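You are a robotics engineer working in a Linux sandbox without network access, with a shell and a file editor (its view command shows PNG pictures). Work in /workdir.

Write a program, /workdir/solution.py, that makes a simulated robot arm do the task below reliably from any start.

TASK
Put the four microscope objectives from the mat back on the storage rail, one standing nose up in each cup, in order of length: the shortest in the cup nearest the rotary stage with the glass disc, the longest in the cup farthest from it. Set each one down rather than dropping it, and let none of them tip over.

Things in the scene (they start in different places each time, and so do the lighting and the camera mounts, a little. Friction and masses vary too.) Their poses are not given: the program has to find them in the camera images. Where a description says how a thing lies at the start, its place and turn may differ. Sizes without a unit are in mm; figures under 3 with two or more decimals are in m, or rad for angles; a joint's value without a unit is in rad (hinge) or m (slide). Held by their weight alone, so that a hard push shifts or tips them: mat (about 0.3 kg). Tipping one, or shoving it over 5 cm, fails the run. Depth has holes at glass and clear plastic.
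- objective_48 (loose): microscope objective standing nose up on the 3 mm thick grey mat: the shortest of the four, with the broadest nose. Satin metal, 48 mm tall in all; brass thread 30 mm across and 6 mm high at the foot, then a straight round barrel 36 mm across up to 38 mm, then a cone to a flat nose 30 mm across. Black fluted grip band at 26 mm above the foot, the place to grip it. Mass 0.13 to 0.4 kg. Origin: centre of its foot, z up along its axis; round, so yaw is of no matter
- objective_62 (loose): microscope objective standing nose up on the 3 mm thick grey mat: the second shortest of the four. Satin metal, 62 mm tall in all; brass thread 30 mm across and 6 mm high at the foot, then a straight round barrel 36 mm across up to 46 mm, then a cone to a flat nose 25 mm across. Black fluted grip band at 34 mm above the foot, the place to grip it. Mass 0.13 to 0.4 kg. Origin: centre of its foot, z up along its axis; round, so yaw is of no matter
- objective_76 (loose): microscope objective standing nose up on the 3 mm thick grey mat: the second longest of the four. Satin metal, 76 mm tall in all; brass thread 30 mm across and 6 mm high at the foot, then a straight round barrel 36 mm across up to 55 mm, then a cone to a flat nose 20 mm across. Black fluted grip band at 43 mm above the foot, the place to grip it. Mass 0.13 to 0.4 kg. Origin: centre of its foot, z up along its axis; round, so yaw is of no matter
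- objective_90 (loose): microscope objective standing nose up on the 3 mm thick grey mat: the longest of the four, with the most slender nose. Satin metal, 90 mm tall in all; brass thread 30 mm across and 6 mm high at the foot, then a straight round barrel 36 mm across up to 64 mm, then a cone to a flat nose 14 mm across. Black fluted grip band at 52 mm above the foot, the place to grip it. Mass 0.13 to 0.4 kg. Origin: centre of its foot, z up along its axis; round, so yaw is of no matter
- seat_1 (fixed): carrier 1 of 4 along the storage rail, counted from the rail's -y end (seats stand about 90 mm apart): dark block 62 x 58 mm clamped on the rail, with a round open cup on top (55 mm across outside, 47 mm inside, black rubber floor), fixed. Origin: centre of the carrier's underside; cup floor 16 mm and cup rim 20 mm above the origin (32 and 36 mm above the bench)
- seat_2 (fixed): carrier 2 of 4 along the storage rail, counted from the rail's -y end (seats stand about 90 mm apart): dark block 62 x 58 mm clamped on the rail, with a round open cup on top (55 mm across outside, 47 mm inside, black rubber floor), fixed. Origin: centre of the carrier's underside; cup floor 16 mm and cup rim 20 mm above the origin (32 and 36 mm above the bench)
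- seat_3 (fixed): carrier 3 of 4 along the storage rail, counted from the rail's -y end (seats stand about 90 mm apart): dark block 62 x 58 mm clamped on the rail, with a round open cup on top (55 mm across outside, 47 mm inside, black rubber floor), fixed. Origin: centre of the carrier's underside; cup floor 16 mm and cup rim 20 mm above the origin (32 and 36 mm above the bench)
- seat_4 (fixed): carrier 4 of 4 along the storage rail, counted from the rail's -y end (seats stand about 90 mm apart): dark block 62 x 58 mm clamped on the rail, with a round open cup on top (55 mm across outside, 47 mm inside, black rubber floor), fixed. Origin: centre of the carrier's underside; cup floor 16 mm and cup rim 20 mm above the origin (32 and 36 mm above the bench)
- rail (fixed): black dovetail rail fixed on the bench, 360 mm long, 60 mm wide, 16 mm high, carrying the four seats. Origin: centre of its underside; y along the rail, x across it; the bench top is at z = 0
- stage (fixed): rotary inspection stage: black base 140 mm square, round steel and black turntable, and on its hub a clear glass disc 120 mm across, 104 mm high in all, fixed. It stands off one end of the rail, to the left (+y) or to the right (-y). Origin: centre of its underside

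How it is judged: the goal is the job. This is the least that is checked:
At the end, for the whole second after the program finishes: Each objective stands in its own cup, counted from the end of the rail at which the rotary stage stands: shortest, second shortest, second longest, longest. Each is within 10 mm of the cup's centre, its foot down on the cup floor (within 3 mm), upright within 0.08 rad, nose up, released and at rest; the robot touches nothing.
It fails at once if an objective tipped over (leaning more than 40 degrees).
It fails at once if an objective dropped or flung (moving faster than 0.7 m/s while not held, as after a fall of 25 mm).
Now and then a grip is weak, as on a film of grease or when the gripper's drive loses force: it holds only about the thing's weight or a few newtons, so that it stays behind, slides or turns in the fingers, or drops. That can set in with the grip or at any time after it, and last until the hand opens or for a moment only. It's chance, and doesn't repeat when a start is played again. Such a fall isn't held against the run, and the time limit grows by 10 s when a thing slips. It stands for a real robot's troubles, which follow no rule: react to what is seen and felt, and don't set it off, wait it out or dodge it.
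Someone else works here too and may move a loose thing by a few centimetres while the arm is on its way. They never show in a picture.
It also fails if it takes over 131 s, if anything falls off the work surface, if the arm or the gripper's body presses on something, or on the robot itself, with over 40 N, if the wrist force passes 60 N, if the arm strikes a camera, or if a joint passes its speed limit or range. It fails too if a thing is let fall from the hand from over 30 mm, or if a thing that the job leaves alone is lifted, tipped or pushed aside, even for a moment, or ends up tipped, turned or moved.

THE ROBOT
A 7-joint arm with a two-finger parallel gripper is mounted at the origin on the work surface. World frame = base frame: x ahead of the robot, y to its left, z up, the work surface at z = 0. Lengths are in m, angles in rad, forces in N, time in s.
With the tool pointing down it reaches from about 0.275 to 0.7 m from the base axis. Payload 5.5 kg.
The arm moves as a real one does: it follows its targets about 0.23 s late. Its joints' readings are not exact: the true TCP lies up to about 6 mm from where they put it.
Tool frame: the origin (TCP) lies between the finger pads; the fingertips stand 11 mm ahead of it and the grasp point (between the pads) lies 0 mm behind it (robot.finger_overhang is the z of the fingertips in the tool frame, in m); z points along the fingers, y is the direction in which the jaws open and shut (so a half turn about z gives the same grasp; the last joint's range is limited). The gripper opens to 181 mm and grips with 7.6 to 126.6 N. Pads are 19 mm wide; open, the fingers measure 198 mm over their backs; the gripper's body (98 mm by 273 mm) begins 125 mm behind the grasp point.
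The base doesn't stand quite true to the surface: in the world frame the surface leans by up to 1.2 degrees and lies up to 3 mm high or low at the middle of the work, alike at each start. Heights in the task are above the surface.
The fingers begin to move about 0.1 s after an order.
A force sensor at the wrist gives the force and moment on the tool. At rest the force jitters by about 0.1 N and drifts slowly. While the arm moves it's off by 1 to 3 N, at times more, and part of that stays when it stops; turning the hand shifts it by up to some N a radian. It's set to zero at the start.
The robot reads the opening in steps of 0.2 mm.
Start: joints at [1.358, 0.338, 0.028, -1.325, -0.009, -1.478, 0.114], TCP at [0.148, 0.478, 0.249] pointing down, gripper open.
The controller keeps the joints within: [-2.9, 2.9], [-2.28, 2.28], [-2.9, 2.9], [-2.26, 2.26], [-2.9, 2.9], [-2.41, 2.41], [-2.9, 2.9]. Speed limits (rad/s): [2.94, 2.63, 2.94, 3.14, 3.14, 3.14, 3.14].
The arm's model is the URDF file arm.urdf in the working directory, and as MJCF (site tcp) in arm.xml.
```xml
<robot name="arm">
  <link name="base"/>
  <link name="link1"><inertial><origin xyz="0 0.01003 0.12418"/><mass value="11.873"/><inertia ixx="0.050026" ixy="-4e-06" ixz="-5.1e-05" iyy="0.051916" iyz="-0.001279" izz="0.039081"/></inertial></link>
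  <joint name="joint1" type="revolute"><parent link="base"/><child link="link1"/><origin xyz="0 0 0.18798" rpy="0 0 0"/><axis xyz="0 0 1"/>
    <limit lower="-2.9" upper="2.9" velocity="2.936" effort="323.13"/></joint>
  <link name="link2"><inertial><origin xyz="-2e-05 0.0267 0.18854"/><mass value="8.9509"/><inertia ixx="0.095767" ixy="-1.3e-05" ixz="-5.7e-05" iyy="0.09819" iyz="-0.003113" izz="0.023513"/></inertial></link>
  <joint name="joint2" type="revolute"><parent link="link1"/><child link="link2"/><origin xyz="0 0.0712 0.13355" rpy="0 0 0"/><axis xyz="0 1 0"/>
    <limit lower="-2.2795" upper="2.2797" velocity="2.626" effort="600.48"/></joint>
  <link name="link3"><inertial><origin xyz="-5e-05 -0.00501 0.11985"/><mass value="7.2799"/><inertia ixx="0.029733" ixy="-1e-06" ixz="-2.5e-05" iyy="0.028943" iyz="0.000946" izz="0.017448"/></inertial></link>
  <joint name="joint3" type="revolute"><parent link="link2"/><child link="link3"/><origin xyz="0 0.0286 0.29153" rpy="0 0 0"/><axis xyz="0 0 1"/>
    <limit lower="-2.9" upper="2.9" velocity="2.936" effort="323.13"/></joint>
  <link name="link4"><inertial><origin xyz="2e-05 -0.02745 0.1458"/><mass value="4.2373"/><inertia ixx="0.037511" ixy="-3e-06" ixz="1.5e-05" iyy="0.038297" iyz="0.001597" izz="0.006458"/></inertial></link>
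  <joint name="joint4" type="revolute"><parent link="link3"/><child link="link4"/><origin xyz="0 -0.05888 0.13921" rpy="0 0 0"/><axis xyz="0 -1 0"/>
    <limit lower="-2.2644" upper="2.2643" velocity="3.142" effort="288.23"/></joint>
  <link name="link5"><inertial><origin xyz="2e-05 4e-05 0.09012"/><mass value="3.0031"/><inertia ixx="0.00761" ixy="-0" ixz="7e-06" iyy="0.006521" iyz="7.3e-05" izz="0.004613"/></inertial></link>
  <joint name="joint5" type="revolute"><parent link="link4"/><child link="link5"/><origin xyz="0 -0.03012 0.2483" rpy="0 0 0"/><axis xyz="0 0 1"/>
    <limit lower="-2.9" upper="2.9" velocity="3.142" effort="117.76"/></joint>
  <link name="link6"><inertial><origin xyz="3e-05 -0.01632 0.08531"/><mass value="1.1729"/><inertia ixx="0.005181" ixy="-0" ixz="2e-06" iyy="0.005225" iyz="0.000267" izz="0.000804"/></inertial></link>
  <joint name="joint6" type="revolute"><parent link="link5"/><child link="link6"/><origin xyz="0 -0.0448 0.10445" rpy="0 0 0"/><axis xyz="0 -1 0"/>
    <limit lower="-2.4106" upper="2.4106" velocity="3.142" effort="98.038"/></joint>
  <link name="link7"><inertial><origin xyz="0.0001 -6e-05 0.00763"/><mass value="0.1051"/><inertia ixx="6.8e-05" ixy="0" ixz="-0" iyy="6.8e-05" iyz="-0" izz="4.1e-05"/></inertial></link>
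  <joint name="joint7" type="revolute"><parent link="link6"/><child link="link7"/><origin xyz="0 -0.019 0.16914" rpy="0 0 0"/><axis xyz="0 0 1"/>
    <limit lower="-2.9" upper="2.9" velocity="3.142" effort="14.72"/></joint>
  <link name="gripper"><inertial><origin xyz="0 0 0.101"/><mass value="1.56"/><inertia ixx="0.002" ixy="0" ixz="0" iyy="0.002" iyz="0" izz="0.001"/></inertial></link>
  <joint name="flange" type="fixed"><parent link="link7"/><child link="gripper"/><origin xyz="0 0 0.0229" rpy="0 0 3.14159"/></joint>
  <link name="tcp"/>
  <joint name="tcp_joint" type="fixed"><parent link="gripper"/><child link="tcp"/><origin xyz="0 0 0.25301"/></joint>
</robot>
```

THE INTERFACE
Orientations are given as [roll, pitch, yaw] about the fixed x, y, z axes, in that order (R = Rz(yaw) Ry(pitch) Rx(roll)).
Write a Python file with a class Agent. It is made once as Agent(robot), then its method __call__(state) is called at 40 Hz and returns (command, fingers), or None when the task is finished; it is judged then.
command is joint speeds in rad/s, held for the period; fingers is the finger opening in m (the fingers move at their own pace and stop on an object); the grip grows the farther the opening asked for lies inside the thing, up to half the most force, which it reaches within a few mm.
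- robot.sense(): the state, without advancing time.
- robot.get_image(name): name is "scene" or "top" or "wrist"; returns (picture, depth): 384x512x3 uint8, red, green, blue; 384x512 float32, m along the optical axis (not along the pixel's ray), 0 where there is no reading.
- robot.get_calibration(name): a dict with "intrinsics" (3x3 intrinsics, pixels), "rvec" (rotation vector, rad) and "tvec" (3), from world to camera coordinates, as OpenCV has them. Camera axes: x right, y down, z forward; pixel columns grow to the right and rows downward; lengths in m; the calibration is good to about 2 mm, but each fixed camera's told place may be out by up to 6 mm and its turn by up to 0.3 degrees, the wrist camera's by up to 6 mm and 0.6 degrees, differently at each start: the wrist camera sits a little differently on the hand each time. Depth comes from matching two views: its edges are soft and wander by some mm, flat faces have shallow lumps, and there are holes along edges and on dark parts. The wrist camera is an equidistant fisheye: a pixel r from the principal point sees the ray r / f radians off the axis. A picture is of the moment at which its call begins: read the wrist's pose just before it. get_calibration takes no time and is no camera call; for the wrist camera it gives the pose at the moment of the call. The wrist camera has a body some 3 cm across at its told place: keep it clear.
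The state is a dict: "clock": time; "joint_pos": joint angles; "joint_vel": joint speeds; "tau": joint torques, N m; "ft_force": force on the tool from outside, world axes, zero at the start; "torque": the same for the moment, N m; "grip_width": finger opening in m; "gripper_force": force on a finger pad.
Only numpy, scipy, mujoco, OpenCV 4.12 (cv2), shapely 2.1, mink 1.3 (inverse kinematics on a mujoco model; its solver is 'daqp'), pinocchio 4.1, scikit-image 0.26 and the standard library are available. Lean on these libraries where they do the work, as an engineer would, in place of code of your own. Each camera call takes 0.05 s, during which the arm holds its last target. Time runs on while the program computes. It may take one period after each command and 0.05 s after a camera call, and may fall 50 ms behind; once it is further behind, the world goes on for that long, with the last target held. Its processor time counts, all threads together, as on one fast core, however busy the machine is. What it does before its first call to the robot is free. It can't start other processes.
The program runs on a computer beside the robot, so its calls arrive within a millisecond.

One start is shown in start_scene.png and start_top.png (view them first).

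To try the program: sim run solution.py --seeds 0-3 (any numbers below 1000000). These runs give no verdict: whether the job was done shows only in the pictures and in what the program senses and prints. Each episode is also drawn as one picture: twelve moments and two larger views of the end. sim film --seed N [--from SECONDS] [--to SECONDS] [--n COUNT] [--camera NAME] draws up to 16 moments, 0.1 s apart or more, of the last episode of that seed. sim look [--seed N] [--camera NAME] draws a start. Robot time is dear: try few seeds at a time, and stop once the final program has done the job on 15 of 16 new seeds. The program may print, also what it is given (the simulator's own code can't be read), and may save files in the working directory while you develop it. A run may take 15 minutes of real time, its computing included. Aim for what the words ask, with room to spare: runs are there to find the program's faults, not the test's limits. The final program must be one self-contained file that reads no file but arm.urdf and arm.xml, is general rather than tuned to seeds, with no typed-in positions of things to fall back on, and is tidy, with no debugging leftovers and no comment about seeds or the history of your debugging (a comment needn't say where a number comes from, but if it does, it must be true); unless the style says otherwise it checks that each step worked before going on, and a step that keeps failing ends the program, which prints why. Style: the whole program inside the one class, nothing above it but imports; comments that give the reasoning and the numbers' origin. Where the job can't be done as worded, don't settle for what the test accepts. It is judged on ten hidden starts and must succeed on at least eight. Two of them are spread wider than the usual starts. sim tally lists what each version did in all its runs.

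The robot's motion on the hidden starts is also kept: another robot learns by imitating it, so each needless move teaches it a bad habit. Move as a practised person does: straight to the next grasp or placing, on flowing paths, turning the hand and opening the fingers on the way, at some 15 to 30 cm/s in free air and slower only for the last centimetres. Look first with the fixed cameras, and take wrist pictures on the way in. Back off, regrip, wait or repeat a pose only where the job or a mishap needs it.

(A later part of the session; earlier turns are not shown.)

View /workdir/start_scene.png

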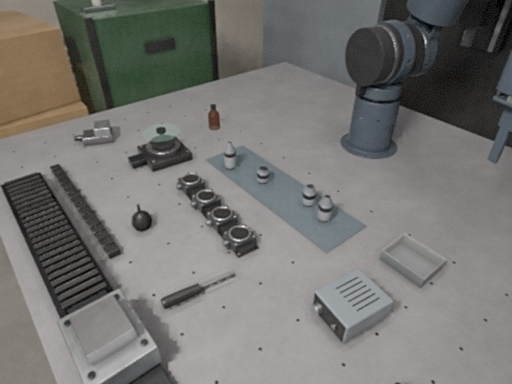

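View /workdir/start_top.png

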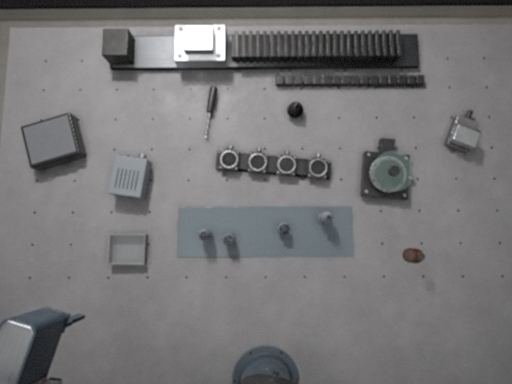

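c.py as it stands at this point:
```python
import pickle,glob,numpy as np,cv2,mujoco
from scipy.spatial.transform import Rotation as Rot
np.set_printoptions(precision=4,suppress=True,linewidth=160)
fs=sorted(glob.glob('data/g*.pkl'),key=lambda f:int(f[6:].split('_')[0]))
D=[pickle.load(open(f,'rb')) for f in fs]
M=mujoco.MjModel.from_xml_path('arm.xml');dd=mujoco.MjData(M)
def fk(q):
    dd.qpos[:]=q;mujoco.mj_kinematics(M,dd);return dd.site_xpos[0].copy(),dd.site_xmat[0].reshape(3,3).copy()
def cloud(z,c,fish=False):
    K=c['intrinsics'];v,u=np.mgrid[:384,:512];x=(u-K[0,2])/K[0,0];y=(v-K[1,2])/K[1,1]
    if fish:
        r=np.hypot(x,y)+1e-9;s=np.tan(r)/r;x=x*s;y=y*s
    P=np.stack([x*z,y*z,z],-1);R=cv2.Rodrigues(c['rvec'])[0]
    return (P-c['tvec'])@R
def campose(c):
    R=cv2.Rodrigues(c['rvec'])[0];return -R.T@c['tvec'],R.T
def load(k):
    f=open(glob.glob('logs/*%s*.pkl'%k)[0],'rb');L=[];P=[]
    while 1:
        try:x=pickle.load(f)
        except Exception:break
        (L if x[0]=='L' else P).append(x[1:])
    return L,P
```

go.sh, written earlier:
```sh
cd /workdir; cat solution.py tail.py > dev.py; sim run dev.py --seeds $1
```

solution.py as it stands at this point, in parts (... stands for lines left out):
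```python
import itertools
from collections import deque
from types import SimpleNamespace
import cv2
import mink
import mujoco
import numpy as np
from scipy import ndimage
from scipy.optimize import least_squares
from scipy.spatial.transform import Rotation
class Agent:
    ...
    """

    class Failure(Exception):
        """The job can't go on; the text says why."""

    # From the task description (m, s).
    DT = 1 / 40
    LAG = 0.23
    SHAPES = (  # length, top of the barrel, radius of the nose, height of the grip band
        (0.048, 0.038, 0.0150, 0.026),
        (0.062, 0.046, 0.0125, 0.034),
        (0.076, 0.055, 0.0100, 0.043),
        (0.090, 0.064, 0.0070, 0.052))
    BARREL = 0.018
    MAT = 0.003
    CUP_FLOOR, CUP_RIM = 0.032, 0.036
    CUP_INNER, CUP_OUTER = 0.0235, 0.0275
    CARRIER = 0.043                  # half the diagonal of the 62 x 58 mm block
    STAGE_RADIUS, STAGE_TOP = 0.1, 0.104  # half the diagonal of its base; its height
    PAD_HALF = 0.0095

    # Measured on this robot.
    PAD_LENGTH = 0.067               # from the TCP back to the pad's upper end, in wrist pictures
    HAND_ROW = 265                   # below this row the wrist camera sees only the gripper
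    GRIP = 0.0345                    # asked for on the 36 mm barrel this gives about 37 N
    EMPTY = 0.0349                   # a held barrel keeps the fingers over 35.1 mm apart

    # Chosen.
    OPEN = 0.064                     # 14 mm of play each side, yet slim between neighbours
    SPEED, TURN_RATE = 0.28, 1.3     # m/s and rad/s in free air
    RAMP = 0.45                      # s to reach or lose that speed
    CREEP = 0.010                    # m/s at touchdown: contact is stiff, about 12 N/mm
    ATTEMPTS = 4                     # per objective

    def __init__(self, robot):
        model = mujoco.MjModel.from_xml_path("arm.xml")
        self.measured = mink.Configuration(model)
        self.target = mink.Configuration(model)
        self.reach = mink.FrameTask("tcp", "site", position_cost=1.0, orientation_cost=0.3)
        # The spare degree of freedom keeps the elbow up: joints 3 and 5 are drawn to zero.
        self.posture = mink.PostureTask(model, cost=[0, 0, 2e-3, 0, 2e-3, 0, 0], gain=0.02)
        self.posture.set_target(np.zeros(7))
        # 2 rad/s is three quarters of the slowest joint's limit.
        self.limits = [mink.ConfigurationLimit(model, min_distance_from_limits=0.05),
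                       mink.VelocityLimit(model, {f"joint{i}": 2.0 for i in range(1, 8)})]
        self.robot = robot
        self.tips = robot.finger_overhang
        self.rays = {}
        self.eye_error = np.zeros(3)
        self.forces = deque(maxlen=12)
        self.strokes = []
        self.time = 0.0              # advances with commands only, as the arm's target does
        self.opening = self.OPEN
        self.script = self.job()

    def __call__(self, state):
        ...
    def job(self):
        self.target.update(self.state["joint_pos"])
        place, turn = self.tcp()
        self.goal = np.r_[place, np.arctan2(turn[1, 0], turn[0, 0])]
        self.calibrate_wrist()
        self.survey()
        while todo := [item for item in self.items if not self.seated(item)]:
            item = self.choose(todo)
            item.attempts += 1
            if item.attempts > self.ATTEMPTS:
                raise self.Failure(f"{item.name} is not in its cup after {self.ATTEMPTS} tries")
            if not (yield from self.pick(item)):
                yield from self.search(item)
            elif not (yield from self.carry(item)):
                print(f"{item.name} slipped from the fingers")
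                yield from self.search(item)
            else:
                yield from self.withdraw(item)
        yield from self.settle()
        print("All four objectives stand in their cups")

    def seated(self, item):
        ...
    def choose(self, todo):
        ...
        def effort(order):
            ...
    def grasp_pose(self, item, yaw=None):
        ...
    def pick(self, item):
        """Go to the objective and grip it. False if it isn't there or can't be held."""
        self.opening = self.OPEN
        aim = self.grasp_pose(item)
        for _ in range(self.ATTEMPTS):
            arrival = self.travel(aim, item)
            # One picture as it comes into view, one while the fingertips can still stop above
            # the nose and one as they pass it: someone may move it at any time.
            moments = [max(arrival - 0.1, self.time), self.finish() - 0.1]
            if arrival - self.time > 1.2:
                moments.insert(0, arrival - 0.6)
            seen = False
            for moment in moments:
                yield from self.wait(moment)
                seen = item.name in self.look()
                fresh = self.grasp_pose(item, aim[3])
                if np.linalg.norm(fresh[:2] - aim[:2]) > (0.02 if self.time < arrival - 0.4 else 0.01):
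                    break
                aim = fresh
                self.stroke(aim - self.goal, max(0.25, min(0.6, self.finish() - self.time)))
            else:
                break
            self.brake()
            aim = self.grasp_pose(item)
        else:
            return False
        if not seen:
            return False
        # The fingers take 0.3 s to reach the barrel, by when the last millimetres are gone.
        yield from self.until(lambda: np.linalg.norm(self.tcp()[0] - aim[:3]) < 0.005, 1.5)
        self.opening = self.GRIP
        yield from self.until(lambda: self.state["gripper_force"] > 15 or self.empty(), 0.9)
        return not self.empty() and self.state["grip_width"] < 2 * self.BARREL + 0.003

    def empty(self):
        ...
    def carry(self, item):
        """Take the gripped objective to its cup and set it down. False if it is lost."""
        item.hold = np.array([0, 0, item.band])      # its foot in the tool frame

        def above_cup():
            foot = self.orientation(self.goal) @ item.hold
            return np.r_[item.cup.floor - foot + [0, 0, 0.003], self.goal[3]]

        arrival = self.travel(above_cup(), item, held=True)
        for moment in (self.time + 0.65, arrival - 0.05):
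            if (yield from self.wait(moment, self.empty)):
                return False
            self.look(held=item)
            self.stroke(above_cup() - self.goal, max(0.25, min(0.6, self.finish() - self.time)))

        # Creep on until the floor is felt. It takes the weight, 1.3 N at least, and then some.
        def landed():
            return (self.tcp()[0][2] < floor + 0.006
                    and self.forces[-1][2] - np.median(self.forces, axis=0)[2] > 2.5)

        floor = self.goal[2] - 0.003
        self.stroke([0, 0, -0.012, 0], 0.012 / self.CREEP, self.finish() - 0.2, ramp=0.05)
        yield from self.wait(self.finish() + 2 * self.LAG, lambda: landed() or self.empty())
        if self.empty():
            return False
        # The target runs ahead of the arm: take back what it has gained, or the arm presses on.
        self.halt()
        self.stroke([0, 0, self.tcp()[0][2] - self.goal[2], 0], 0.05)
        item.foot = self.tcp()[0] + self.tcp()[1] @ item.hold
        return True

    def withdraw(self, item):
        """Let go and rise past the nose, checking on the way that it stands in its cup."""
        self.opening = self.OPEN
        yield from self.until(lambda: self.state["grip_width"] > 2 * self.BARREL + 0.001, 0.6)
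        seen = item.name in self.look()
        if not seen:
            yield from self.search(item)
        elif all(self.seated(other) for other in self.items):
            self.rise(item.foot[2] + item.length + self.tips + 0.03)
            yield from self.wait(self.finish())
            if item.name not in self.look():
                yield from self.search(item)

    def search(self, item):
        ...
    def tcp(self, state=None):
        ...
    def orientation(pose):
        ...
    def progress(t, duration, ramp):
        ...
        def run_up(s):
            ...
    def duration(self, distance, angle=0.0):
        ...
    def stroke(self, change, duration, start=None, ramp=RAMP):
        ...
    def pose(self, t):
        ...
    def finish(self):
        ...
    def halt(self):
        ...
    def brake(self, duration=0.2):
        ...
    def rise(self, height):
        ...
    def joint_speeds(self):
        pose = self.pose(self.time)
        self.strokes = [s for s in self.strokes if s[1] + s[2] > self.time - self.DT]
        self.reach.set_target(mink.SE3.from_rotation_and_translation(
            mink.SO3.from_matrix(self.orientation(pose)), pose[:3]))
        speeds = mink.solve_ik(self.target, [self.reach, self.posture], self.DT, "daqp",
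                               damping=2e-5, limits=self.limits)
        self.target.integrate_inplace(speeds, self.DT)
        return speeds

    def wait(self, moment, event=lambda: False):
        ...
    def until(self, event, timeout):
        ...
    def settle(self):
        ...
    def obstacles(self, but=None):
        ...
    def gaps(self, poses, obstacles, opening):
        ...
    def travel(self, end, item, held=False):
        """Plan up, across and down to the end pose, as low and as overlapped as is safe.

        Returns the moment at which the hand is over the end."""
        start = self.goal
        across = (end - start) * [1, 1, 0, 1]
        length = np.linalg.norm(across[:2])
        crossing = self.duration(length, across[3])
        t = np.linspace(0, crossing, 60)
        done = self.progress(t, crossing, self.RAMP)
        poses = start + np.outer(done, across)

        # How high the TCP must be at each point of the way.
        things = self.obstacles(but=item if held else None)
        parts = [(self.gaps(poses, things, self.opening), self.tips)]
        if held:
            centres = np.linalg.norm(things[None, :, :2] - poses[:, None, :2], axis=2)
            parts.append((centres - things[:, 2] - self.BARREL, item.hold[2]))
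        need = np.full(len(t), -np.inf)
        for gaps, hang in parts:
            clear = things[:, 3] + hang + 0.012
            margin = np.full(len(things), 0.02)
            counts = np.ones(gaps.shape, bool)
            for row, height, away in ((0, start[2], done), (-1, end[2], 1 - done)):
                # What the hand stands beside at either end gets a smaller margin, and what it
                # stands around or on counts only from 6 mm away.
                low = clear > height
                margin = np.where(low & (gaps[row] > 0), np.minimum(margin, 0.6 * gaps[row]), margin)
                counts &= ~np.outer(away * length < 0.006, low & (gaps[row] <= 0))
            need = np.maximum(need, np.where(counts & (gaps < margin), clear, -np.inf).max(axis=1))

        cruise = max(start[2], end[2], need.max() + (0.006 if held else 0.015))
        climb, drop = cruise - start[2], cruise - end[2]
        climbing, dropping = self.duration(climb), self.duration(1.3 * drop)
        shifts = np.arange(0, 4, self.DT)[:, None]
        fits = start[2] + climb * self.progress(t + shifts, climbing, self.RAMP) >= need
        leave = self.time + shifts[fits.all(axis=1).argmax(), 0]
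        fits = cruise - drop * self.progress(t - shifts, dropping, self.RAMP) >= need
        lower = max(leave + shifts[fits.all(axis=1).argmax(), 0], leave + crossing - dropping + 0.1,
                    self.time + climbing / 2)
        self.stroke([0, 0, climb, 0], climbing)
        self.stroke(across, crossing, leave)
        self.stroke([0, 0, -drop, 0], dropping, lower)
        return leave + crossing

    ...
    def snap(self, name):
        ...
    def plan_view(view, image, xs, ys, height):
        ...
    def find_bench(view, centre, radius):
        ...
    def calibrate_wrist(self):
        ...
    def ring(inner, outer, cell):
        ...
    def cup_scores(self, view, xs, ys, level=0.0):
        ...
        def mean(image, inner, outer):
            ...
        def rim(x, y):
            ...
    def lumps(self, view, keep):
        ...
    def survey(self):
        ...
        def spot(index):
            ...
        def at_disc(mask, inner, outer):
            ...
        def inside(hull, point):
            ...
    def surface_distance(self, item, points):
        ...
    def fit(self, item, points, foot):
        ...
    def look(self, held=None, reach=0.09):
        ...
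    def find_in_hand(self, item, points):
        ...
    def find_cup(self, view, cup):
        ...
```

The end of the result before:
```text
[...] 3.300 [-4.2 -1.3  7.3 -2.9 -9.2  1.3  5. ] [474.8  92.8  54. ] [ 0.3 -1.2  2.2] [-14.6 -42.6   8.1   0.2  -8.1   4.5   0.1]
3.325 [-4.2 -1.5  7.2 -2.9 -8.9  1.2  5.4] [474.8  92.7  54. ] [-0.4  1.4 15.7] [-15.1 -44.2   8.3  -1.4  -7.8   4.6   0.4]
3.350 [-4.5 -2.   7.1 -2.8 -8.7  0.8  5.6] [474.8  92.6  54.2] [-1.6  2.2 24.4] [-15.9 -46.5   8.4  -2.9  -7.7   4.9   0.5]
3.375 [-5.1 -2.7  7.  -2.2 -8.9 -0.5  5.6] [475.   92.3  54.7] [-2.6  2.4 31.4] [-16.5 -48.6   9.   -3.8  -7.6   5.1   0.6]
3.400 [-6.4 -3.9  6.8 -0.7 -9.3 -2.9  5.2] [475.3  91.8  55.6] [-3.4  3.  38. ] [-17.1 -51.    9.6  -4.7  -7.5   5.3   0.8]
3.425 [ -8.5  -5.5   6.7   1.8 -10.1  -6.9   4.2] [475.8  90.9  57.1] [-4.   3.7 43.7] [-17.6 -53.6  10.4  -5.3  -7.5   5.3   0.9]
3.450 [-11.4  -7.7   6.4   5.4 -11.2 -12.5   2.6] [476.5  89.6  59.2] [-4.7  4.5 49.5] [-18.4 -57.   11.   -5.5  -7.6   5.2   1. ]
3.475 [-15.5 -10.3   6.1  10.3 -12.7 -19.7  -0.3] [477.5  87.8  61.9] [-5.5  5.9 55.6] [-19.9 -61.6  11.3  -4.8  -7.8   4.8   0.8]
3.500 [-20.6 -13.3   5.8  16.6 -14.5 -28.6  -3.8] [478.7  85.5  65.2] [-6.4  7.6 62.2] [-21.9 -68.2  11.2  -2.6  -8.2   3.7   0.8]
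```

```bash
cd /workdir; python - <<'E'
s=open('solution.py').read()
def rep(a,b):
    global s
    assert s.count(a)==1,(a,s.count(a)); s=s.replace(a,b)
rep("    LAG = 0.23\n","")
rep("""    GRIP = 0.0345                    # asked for on the 36 mm barrel this gives about 37 N
    EMPTY = 0.0349                   # a held barrel keeps the fingers over 35.1 mm apart
""","""    # Asked for on the 36 mm barrel this gives about 18 N: ample for 0.4 kg, yet in a collision
    # the objective slides in the pads before the wrist's 60 N are reached.
    GRIP = 0.0352
    EMPTY = 0.0355                   # a held barrel keeps the fingers 35.7 mm apart
    LEAD = 0.08                      # s of the arm's 0.23 s lag are smoothing, which a lead undoes
    LAG = 0.23 - LEAD
""")
rep("""        # The spare degree of freedom keeps the elbow up: joints 3 and 5 are drawn to zero.
        self.posture = mink.PostureTask(model, cost=[0, 0, 2e-3, 0, 2e-3, 0, 0], gain=0.02)
        self.posture.set_target(np.zeros(7))
""","""        # Joint 3 is spare. Held still, it keeps the elbow up, and the arm rests when the hand does.
        self.posture = mink.PostureTask(model, cost=[0, 0, 1, 0, 0, 0, 0])
""")
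rep("""        place, turn = self.tcp()
        self.goal""","""        self.posture.set_target(self.state["joint_pos"])
        place, turn = self.tcp()
        self.goal""")
rep("""        pose = self.pose(self.time)
        self.strokes =""","""        pose = self.pose(self.time)
        pose = pose + self.LEAD * (pose - self.pose(self.time - self.DT)) / self.DT
        self.strokes =""")
rep("moments = [max(arrival - 0.1, self.time), self.finish() - 0.1]","moments = [arrival - self.GATE, self.finish() - 0.2]")
rep("    ATTEMPTS = 4 ","    GATE = 0.15                      # s before it arrives, the hand no longer hides the objective\n    ATTEMPTS = 4 ")
rep("""        yield from self.until(lambda: np.linalg.norm(self.tcp()[0] - aim[:3]) < 0.005, 1.5)
""","""        yield from self.wait(self.finish())
        yield from self.until(lambda: np.linalg.norm(self.tcp()[0] - aim[:3]) < 0.003, 0.5)
""")
rep('self.state["gripper_force"] > 15 or','self.state["gripper_force"] > 10 or')
rep("""        cruise = max(start[2], end[2], need.max() + (0.006 if held else 0.015))
""","""        if not held and length > 0.006:
            # Until the picture that confirms its place, there must be room to stop above the nose.
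            gate = (t < crossing - self.GATE) & (t > crossing - 2 * self.GATE)
            need[gate] = np.maximum(need[gate], item.foot[2] + item.length + self.tips + 0.025)

        cruise = max(start[2], end[2], need.max() + (0.004 if held else 0.012))
""")
rep("""        fits = cruise - drop""","""        if held:                     # lift straight at first: should it stay behind, it isn't knocked
            leave = max(leave, self.time + 0.6 * climbing)
        fits = cruise - drop""")
rep("""        self.stroke([0, 0, self.tcp()[0][2] - self.goal[2], 0], 0.05)""","""        self.goal[2] = self.tcp()[0][2]""")
rep("CREEP = 0.010 ","CREEP = 0.008 ")
open('solution.py','w').write(s)
E
rm logs/*; sh go.sh 0-1; tail -n 100 logs/*.txt
```

```text
seed 0: ran (38.23 s)
  peaks (forces smoothed over 0.04 s; joint_speed as a share of its limit): {'wrist_N': 32.7, 'joint_speed': 0.43}
  printed:
    LOG 1799223676_7173
    Stopped: objective_48 is nowhere to be seen standing
    final [[-42.7, -129.3, 12.7], [-24.1, -80.4, 4.7], [0.3, -0.4, -5.2], [1.7, 1.6, -5.9]] [2, 2, 1, 1]
seed 1: ran (30.35 s, 0.05 s of it while the program computed)
  peaks (forces smoothed over 0.04 s; joint_speed as a share of its limit): {'wrist_N': 50.31, 'joint_speed': 0.44}
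  printed:
    LOG 1799223676_7174
    Stopped: objective_76 is not in its cup after 4 tries
    final [[4.1, -7.7, 4.2], [-165.7, -172.9, -24.8], [26.5, -93.9, 8.9], [0.9, -0.2, -6.4]] [1, 0, 5, 1]
seed 0 drawn, picture: /workdir/pics/film_21_0.png
seed 1 drawn, picture: /workdir/pics/film_21_1.png
2 run
==> logs/1799223676_7173.txt <==
0.00 PICK objective_90 [473.7  93.7   4.6]
1.75  pic 2 78ms tcp [379.3 201.3 244.9] 62 [-1.6  1.4 -3.9] 76 [-2.9  0.8 -2.4] 90 [-0.1  2.5 -3. ]
2.25  pic 3 72ms tcp [461.2 114.6 164.9] 62 [ 1.  -3.   2.3] 76 [ 0.8 -1.4 -1.8] 90 [ 0.9 -2.4  0.7]
2.67  pic 4 77ms tcp [476.2  96.6  84. ] 48 [ 0.8 -3.1 -0.8] 62 [ 0.8  1.  -2.4] 76 [ 0.9 -1.2 -0. ] 90 [ 0.4 -0.8 -0.6]
3.40  picked True yaw -0.17 err [0.8 0.2 0.9]
4.08  pic 5 93ms tcp [479.3  83.9 100.6] hold [-0.8  0.  52.7] cup [ 620.  -175.    30.9] d [-3.  0.  1.]
5.30  pic 6 83ms tcp [ 618.1 -169.5  100.8] hold [-0.8  0.  52.8] cup [ 620.  -175.    30.9] d [0. 0. 0.]
6.62  carried True foot-cup [ 0.6 -0.1 -5.2] F [0.5, 0.8, 7.0]
6.75  pic 7 51ms tcp [ 621.4 -175.4   78.3] 90 [ 0.1 -0.1  0.3]
6.75  released foot-cup [ 0.7 -0.2 -4.9]
6.75 PICK objective_48 [ 476.2 -158.5    0.8]
7.47  pic 8 52ms tcp [ 609.6 -174.3  142. ] 90 [-0.2  0.1 -0.3]
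7.97  pic 9 59ms tcp [ 502.5 -163.4  113.1] 90 [-0.9  0.2 -0.3]
8.32  pic 10 72ms tcp [ 480.6 -159.9   54. ] 48 [-3.4 -2.9  1.9]
9.00  picked True yaw -0.03 err [ 0.2 -0.4 -0.2]
9.65  pic 11 74ms tcp [ 476.7 -158.9   78. ] hold [ 0.3 -0.  25.9] cup [682.   76.   34.7] d [-4. -7.  2.]
10.95  pic 12 74ms tcp [676.5  73.5  76.9] hold [ 0.3  0.  26.1] cup [682.   76.   34.7] d [0. 0. 0.]
12.10  carried True foot-cup [ 0.5  0.5 -3.7] F [-0.5, -0.2, 7.7]
12.22  pic 13 27ms tcp [682.3  76.4  56.9]
12.62  pic 14 49ms tcp [682.3  76.4  56.9] 48 [ 0.3  0.3 -0.1]
12.62  released foot-cup [ 0.7  0.8 -3.8]
12.62 PICK objective_76 [447.9 -21.9  -0.9]
13.68  pic 15 39ms tcp [579.3  29.9 125.7] 90 [ 1.5  2.5 -0.3]
14.18  pic 16 49ms tcp [469.8 -16.1 123.2] 76 [-1.2 -1.7  1.3]
14.57  pic 17 48ms tcp [452.6 -23.2  75. ] 76 [ 0.4 -0.1  0.2] 90 [-0.8 -0.7 -0. ]
15.32  picked True yaw 0.59 err [ 0.8 -0.2  0.8]
15.97  pic 18 98ms tcp [452.1 -25.7  90.7] hold [-1.   0.  43.9] cup [640.  -90.   31.7] d [-4.  -5.   0.8]
16.88  pic 19 78ms tcp [634.4 -84.6  90. ] hold [-1.1  0.  43.4] cup [640.  -90.   31.7] d [0. 0. 0.]
18.20  carried True foot-cup [ 0.8 -0.6 -5. ] F [-0.1, 0.1, 1.4]
18.32  pic 20 54ms tcp [641.6 -90.   69.9] 48 [-0.6 -1.5 -0.1] 76 [0.1 0.3 0.2]
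18.32  released foot-cup [ 0.9 -0.3 -4.8]
18.32 PICK objective_62 [422.3 -81.7  -1.3]
19.30  pic 21 69ms tcp [562.8 -89.2 138.4] 48 [0.2 0.3 0.4] 76 [-0.8 -0.3 -1.9] 90 [ 0.  -0.9  0.9]
19.80  pic 22 77ms tcp [446.4 -85.5 119.2] 76 [-0.8  0.6  0.9] 90 [-0.3  0.3 -0.8]
20.15  pic 23 63ms tcp [426.8 -83.7  61.3] 62 [-2.1 -3.3  4. ] 76 [ 0.5 -0.1 -0.7] 90 [-0.   0.1 -0.8]
20.85  picked True yaw 0.59 err [ 0.3 -0.9  0.3]
21.52  pic 24 81ms tcp [429.5 -84.7  86.9] hold [-0.1  0.  33.9] cup [665.  -10.   31.6] d [0. 0. 0.]
22.57  pic 25 82ms tcp [659.3 -12.3  82.5] hold [ 0.  0. 34.] cup [665.  -10.   31.6] d [0. 0. 0.]
23.60  carried True foot-cup [ 2.  -0.1 -1.8] F [-2.4, -3.7, 9.0]
23.73  pic 26 66ms tcp [666.8 -10.   63.5] 48 [-0.   0.7 -0.4] 62 [-0.2 -0.  -0.1]
24.45  pic 27 60ms tcp [664.7 -10.7 124.7] 48 [-0.5 -0.2  0.5]
24.88  pic 28 92ms tcp [665.  -10.7 132.4] 48 [ -42.6 -129.4   16.2]
25.70  pic 29 75ms tcp [665.5 -10.  189.9] 62 [-24.2 -79.2   8.9]
25.70  released foot-cup [-22.4 -79.4   7.1]
25.70 PICK objective_62 [642.6 -89.4  38.7]
26.35  pic 30 67ms tcp [652.  -66.4 162.8] 76 [ 0.6 -0.2  1.7]
26.70  pic 31 82ms tcp [646.9 -88.  105.7] 62 [23.4 79.8 -8.8] 76 [ 0.3 -0.3  0.1]
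28.48  pic 32 58ms tcp [658.5 -35.8 140.3] 62 [ 1.5  0.3 -0.2] 76 [ 1.1  0.7 -1.5] 90 [ 2.  -0.3  0.8]
28.98  pic 33 36ms tcp [665.  -16.4 139.2] 62 [0.9 0.4 0.4] 76 [-0.  -0.  -0.7] 90 [0.4 0.  0.6]
29.40  pic 34 41ms tcp [669.5 -10.9  93.5] 62 [ 0.  -0.4 -0. ] 90 [-0.7  0.4 -0.8]
30.12  picked True yaw -1.75 err [0.2 0.1 0.8]
30.80  pic 35 78ms tcp [665.3  -9.3  67.6] hold [ 0.8  0.  35.1] cup [665.  -10.   31.6] d [0. 0. 0.]
30.80  pic 36 77ms tcp [665.3  -9.3  67.6] hold [ 0.7  0.  34.8] cup [665.  -10.   31.6] d [0. 0. 0.]
31.95  carried True foot-cup [ 1.3  0.1 -1.6] F [-0.9, -0.6, 19.5]
32.08  pic 37 68ms tcp [666.1  -9.1  64.3] 62 [-0.  -0.2 -0.1] 76 [-0.5  0.   0.8]
32.08  released foot-cup [ 1.3 -0.1 -1.6]
32.08 PICK objective_48 [639.3 -53.3  47.4]
34.50  pic 38 53ms tcp [644.5 -42.4 141.7] 76 [ 0.8 -0.9  2.9]
35.00  pic 39 30ms tcp [640.9 -50.1 138.7] 76 [-1.6 -0.5  0.8]
35.35  pic 40 50ms tcp [641.7 -51.5 102.2] 62 [-25.3 -80.3   6.3]
35.35  picked False yaw 1.5 err [ 2.4  1.8 28.8]
35.77  pic 41 41ms tcp [640.  -53.4  71. ]
36.88  pic 42 55ms tcp [638.4 -55.3 186.9] 76 [-0.1  0.7 -2.8]

==> logs/1799223676_7174.txt <==
0.00 PICK objective_90 [ 3.936e+02  1.538e+02 -3.000e-01]
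1.48  pic 2 67ms tcp [313.3 264.6 240.2] 62 [10.8 -8.8  3.1] 90 [ 7.4 -9.4  2.1]
1.98  pic 3 68ms tcp [389.  166.1 156.3] 62 [ 0.1 -1.1 -0.1] 90 [ 0.2 -0.5  0.4]
2.38  pic 4 68ms tcp [403.4 145.8  82.9] 48 [ 7.  -9.8  4.4] 62 [ 0.1 -0.7  1.4] 90 [-0.1  0.4 -0.1]
3.08  picked True yaw 0.49 err [ 1.  -0.2  0.9]
3.75  pic 5 97ms tcp [412.1 140.4  98.1] hold [-0.9  0.  53.4] cup [700.   10.   32.9] d [  5. -13.   8.]
5.00  pic 6 73ms tcp [695.5  14.7 101.8] hold [-0.8  0.  53.4] cup [700.   10.   32.9] d [0. 0. 0.]
6.53  carried True foot-cup [ 0.5 -0.1 -6.8] F [-1.5, 1.3, 9.0]
6.65  pic 7 48ms tcp [701.3  10.3  79.4] 90 [0.1 0.1 0.4]
6.65  released foot-cup [ 0.6  0.  -6.4]
6.65 PICK objective_76 [ 458.1 -215.5   -6.6]
8.03  pic 8 68ms tcp [ 562.3 -123.4  152.8] 48 [ 0.2 -3.3 -2.9] 62 [-2.2 -2.4 -0.9] 90 [-0.5 -1.1 -0.8]
8.53  pic 9 70ms tcp [ 475.8 -205.2  132. ] 48 [-1.8  0.2  4.5] 62 [ 0.8  0.2 -1.6] 76 [  4.1 -15.8   4.9]
9.07  pic 10 76ms tcp [ 454.5 -219.2  113.1] 48 [ 0.1  0.6 -0. ] 62 [-0.2  0.2  2. ] 76 [-0.  -0.6 -0.1]
9.57  pic 11 49ms tcp [ 466.1 -232.9   70.8] 48 [0.4 0.1 0. ] 62 [ 0.1 -0.   0.3] 76 [ 0.2  0.9 -0.9]
10.25  picked True yaw 0.49 err [ 0.5 -0.8  0.8]
10.90  pic 12 81ms tcp [ 463.4 -228.2   91.6] hold [-0.3  0.  42.8] cup [674.  104.   26.4] d [0. 0. 0.]
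12.47  pic 13 88ms tcp [670.5 100.3  90.3] hold [-0.2  0.  43.2] cup [674.  104.   26.4] d [0. 0. 0.]
13.43  carried True foot-cup [5.4 1.2 6. ] F [-6.8, -2.6, 50.5]
13.55  pic 14 42ms tcp [679. 105.  75.] 76 [-0.8 -1.2  1.4]
13.55  released foot-cup [ 4.7 -0.   7.3]
13.55 PICK objective_48 [447.6 -42.9   2.4]
14.70  pic 15 43ms tcp [570.3  34.4 148. ] 62 [ 0.9  0.7 -0.1] 76 [  3.3 -14.7  -3.7] 90 [0.7 1.3 0.8]
15.20  pic 16 31ms tcp [471.7 -31.4 118.1] 62 [-0.6  0.4  1.7]
15.55  pic 17 50ms tcp [454.1 -42.2  58.4] 48 [ 0.3 -0.2  1.3] 62 [0.3 0.1 0.2]
16.23  picked True yaw 0.49 err [ 1.2 -0.2  1.3]
16.88  pic 18 75ms tcp [446.3 -44.9  92.9] hold [-0.7  0.  27.4] cup [632.  284.   29.5] d [0. 0. 0.]
18.45  pic 19 76ms tcp [626.7 278.8  76.6] hold [-0.5  0.  27.6] cup [632.  284.   29.5] d [0. 0. 0.]
18.60  carried True foot-cup [-3.7 -2.   6. ] F [-5.2, -4.1, 47.7]
18.73  pic 20 43ms tcp [630.8 283.5  62.5] 48 [1.6 0.  3.3]
18.73  released foot-cup [-2.1 -1.9  9.3]
18.73 PICK objective_76 [681.9  89.3  30. ]
19.55  pic 21 57ms tcp [647.3 233.  146.8]
20.05  pic 22 69ms tcp [677.  115.8 154.6]
20.48  pic 23 64ms tcp [685.1  93.8 105. ]
20.48  picked False yaw 1.15 err [ 3.2  4.5 31.9]
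20.90  pic 24 78ms tcp [682.9  90.   71.4]
22.00  pic 25 77ms tcp [682.2  86.6 189.5] 76 [ 19.9 -79.    8.4]
22.00 PICK objective_76 [701.8  10.3  38.4]
22.62  pic 26 46ms tcp [697.4  34.9 177.3] 90 [-0.5 -1.3  0.4]
23.05  pic 27 89ms tcp [704.5   7.9 106.6] 76 [-20.4  78.8  -9.3] 90 [ 0.1  0.7 -0.3]
24.00  pic 28 84ms tcp [688.8  64.2 151.8] 76 [ 20.6 -79.5   9.3]
24.65  pic 29 76ms tcp [697.7  37.8 163.5] 48 [ 6.2 -5.8 -5.1] 90 [ 0.3 -0.2 -0.2]
25.07  pic 30 72ms tcp [703.9  10.4 111. ] 76 [-20.5  79.5  -8.9] 90 [-0.4  0.3  0.1]
26.02  pic 31 76ms tcp [688.   68.2 151.2] 76 [ 19.7 -79.2   6.2]
26.02  picked False yaw 1.15 err [-13.1  58.2  72.6]
26.45  pic 32 62ms tcp [680.6  93.2 125.1]
27.32  pic 33 74ms tcp [680.9  92.5 191.5] 76 [-25.   24.6  33.3]
27.32 PICK objective_76 [676.2  34.6  68.9]
28.15  pic 34 63ms tcp [678.   47.8 190.1] 62 [ 0.4 -2.5 -0.8]
28.57  pic 35 59ms tcp [678.   38.2 139.9] 62 [-0.   2.1 -2.8] 90 [ 0.5  0.  -0. ]
28.57  picked False yaw 1.75 err [ 1.8  3.6 28. ]
29.00  pic 36 62ms tcp [677.   35.4 109.9] 62 [-1.4 -0.8  3.4] 76 [ 24.3 -24.5 -33.5]
```

```bash
cd /workdir; cat >> c.py <<'E'
class Rb:
    finger_overhang=.011
    def __init__(s,P):s.P=P;s.i=0
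    def sense(s):return s.P[s.i][1]
    def get_calibration(s,n):return s.P[s.i][2]
    def get_image(s,n):s.i+=1;return s.P[s.i-1][3]
def agent(k):
    import solution
    L,P=load(k);r=Rb(P);a=solution.Agent(r);a(L[0][0]);return a,r,P,L
def show(P,idx,name='m.png',cols=3):
    ims=[cv2.putText(P[i][3][0][:280,:,::-1].copy(),str(i),(5,20),0,.7,(0,0,255),2) for i in idx]
    while len(ims)%cols:ims.append(0*ims[0])
    cv2.imwrite(name,np.vstack([np.hstack(ims[i:i+cols]) for i in range(0,len(ims),cols)]))
E
cat > d1.py <<'E'
from c import *
a,r,P,L=agent('7173');print(a.eye_error)
show(P,[8,9,10,13,22,24,25,27,28])
rows=[]
for i,xy in ((3,(474.5,93.5)),(4,(474.8,93)),(10,(473,-161)),(14,(682.5,76.5)),(17,(447,-23.6)),(23,(420,-85)),(27,(667,-10))):
    r.i=i;v=a.snap('wrist');a.find_bench(v,v.hand[:2],.35)
    Q=v.points.reshape(-1,3);d=np.linalg.norm(Q[:,:2]-np.array(xy)/1e3,axis=1);h=v.height.ravel();m=(d<.04)&(h<.14)
    im=np.full((840,240,3),255,np.uint8)
    for g in range(0,140,10):cv2.line(im,(0,810-g*6),(240,810-g*6),(220,220,220))
    for dd_,hh in zip(d[m],h[m]):cv2.circle(im,(int(dd_*6e3),810-int(hh*6e3)),1,(0,0,0),-1)
    it=a.items[{3:3,4:3,10:0,14:0,17:2,23:1,27:1}[i]];b=.032 if xy[0]>600 else .003
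    cv2.polylines(im,[np.int32([[x*6e3,810-(y+b)*6e3] for x,y in ((0,it.length),(it.nose,it.length),(.018,it.shoulder),(.018,.006))])],False,(0,0,255))
    rows.append(im)
cv2.imwrite('m2.png',np.hstack(rows))
E
python d1.py
```

View /workdir/m.png

View /workdir/m2.png

```text
[-0.0021  0.0024 -0.0036]
```

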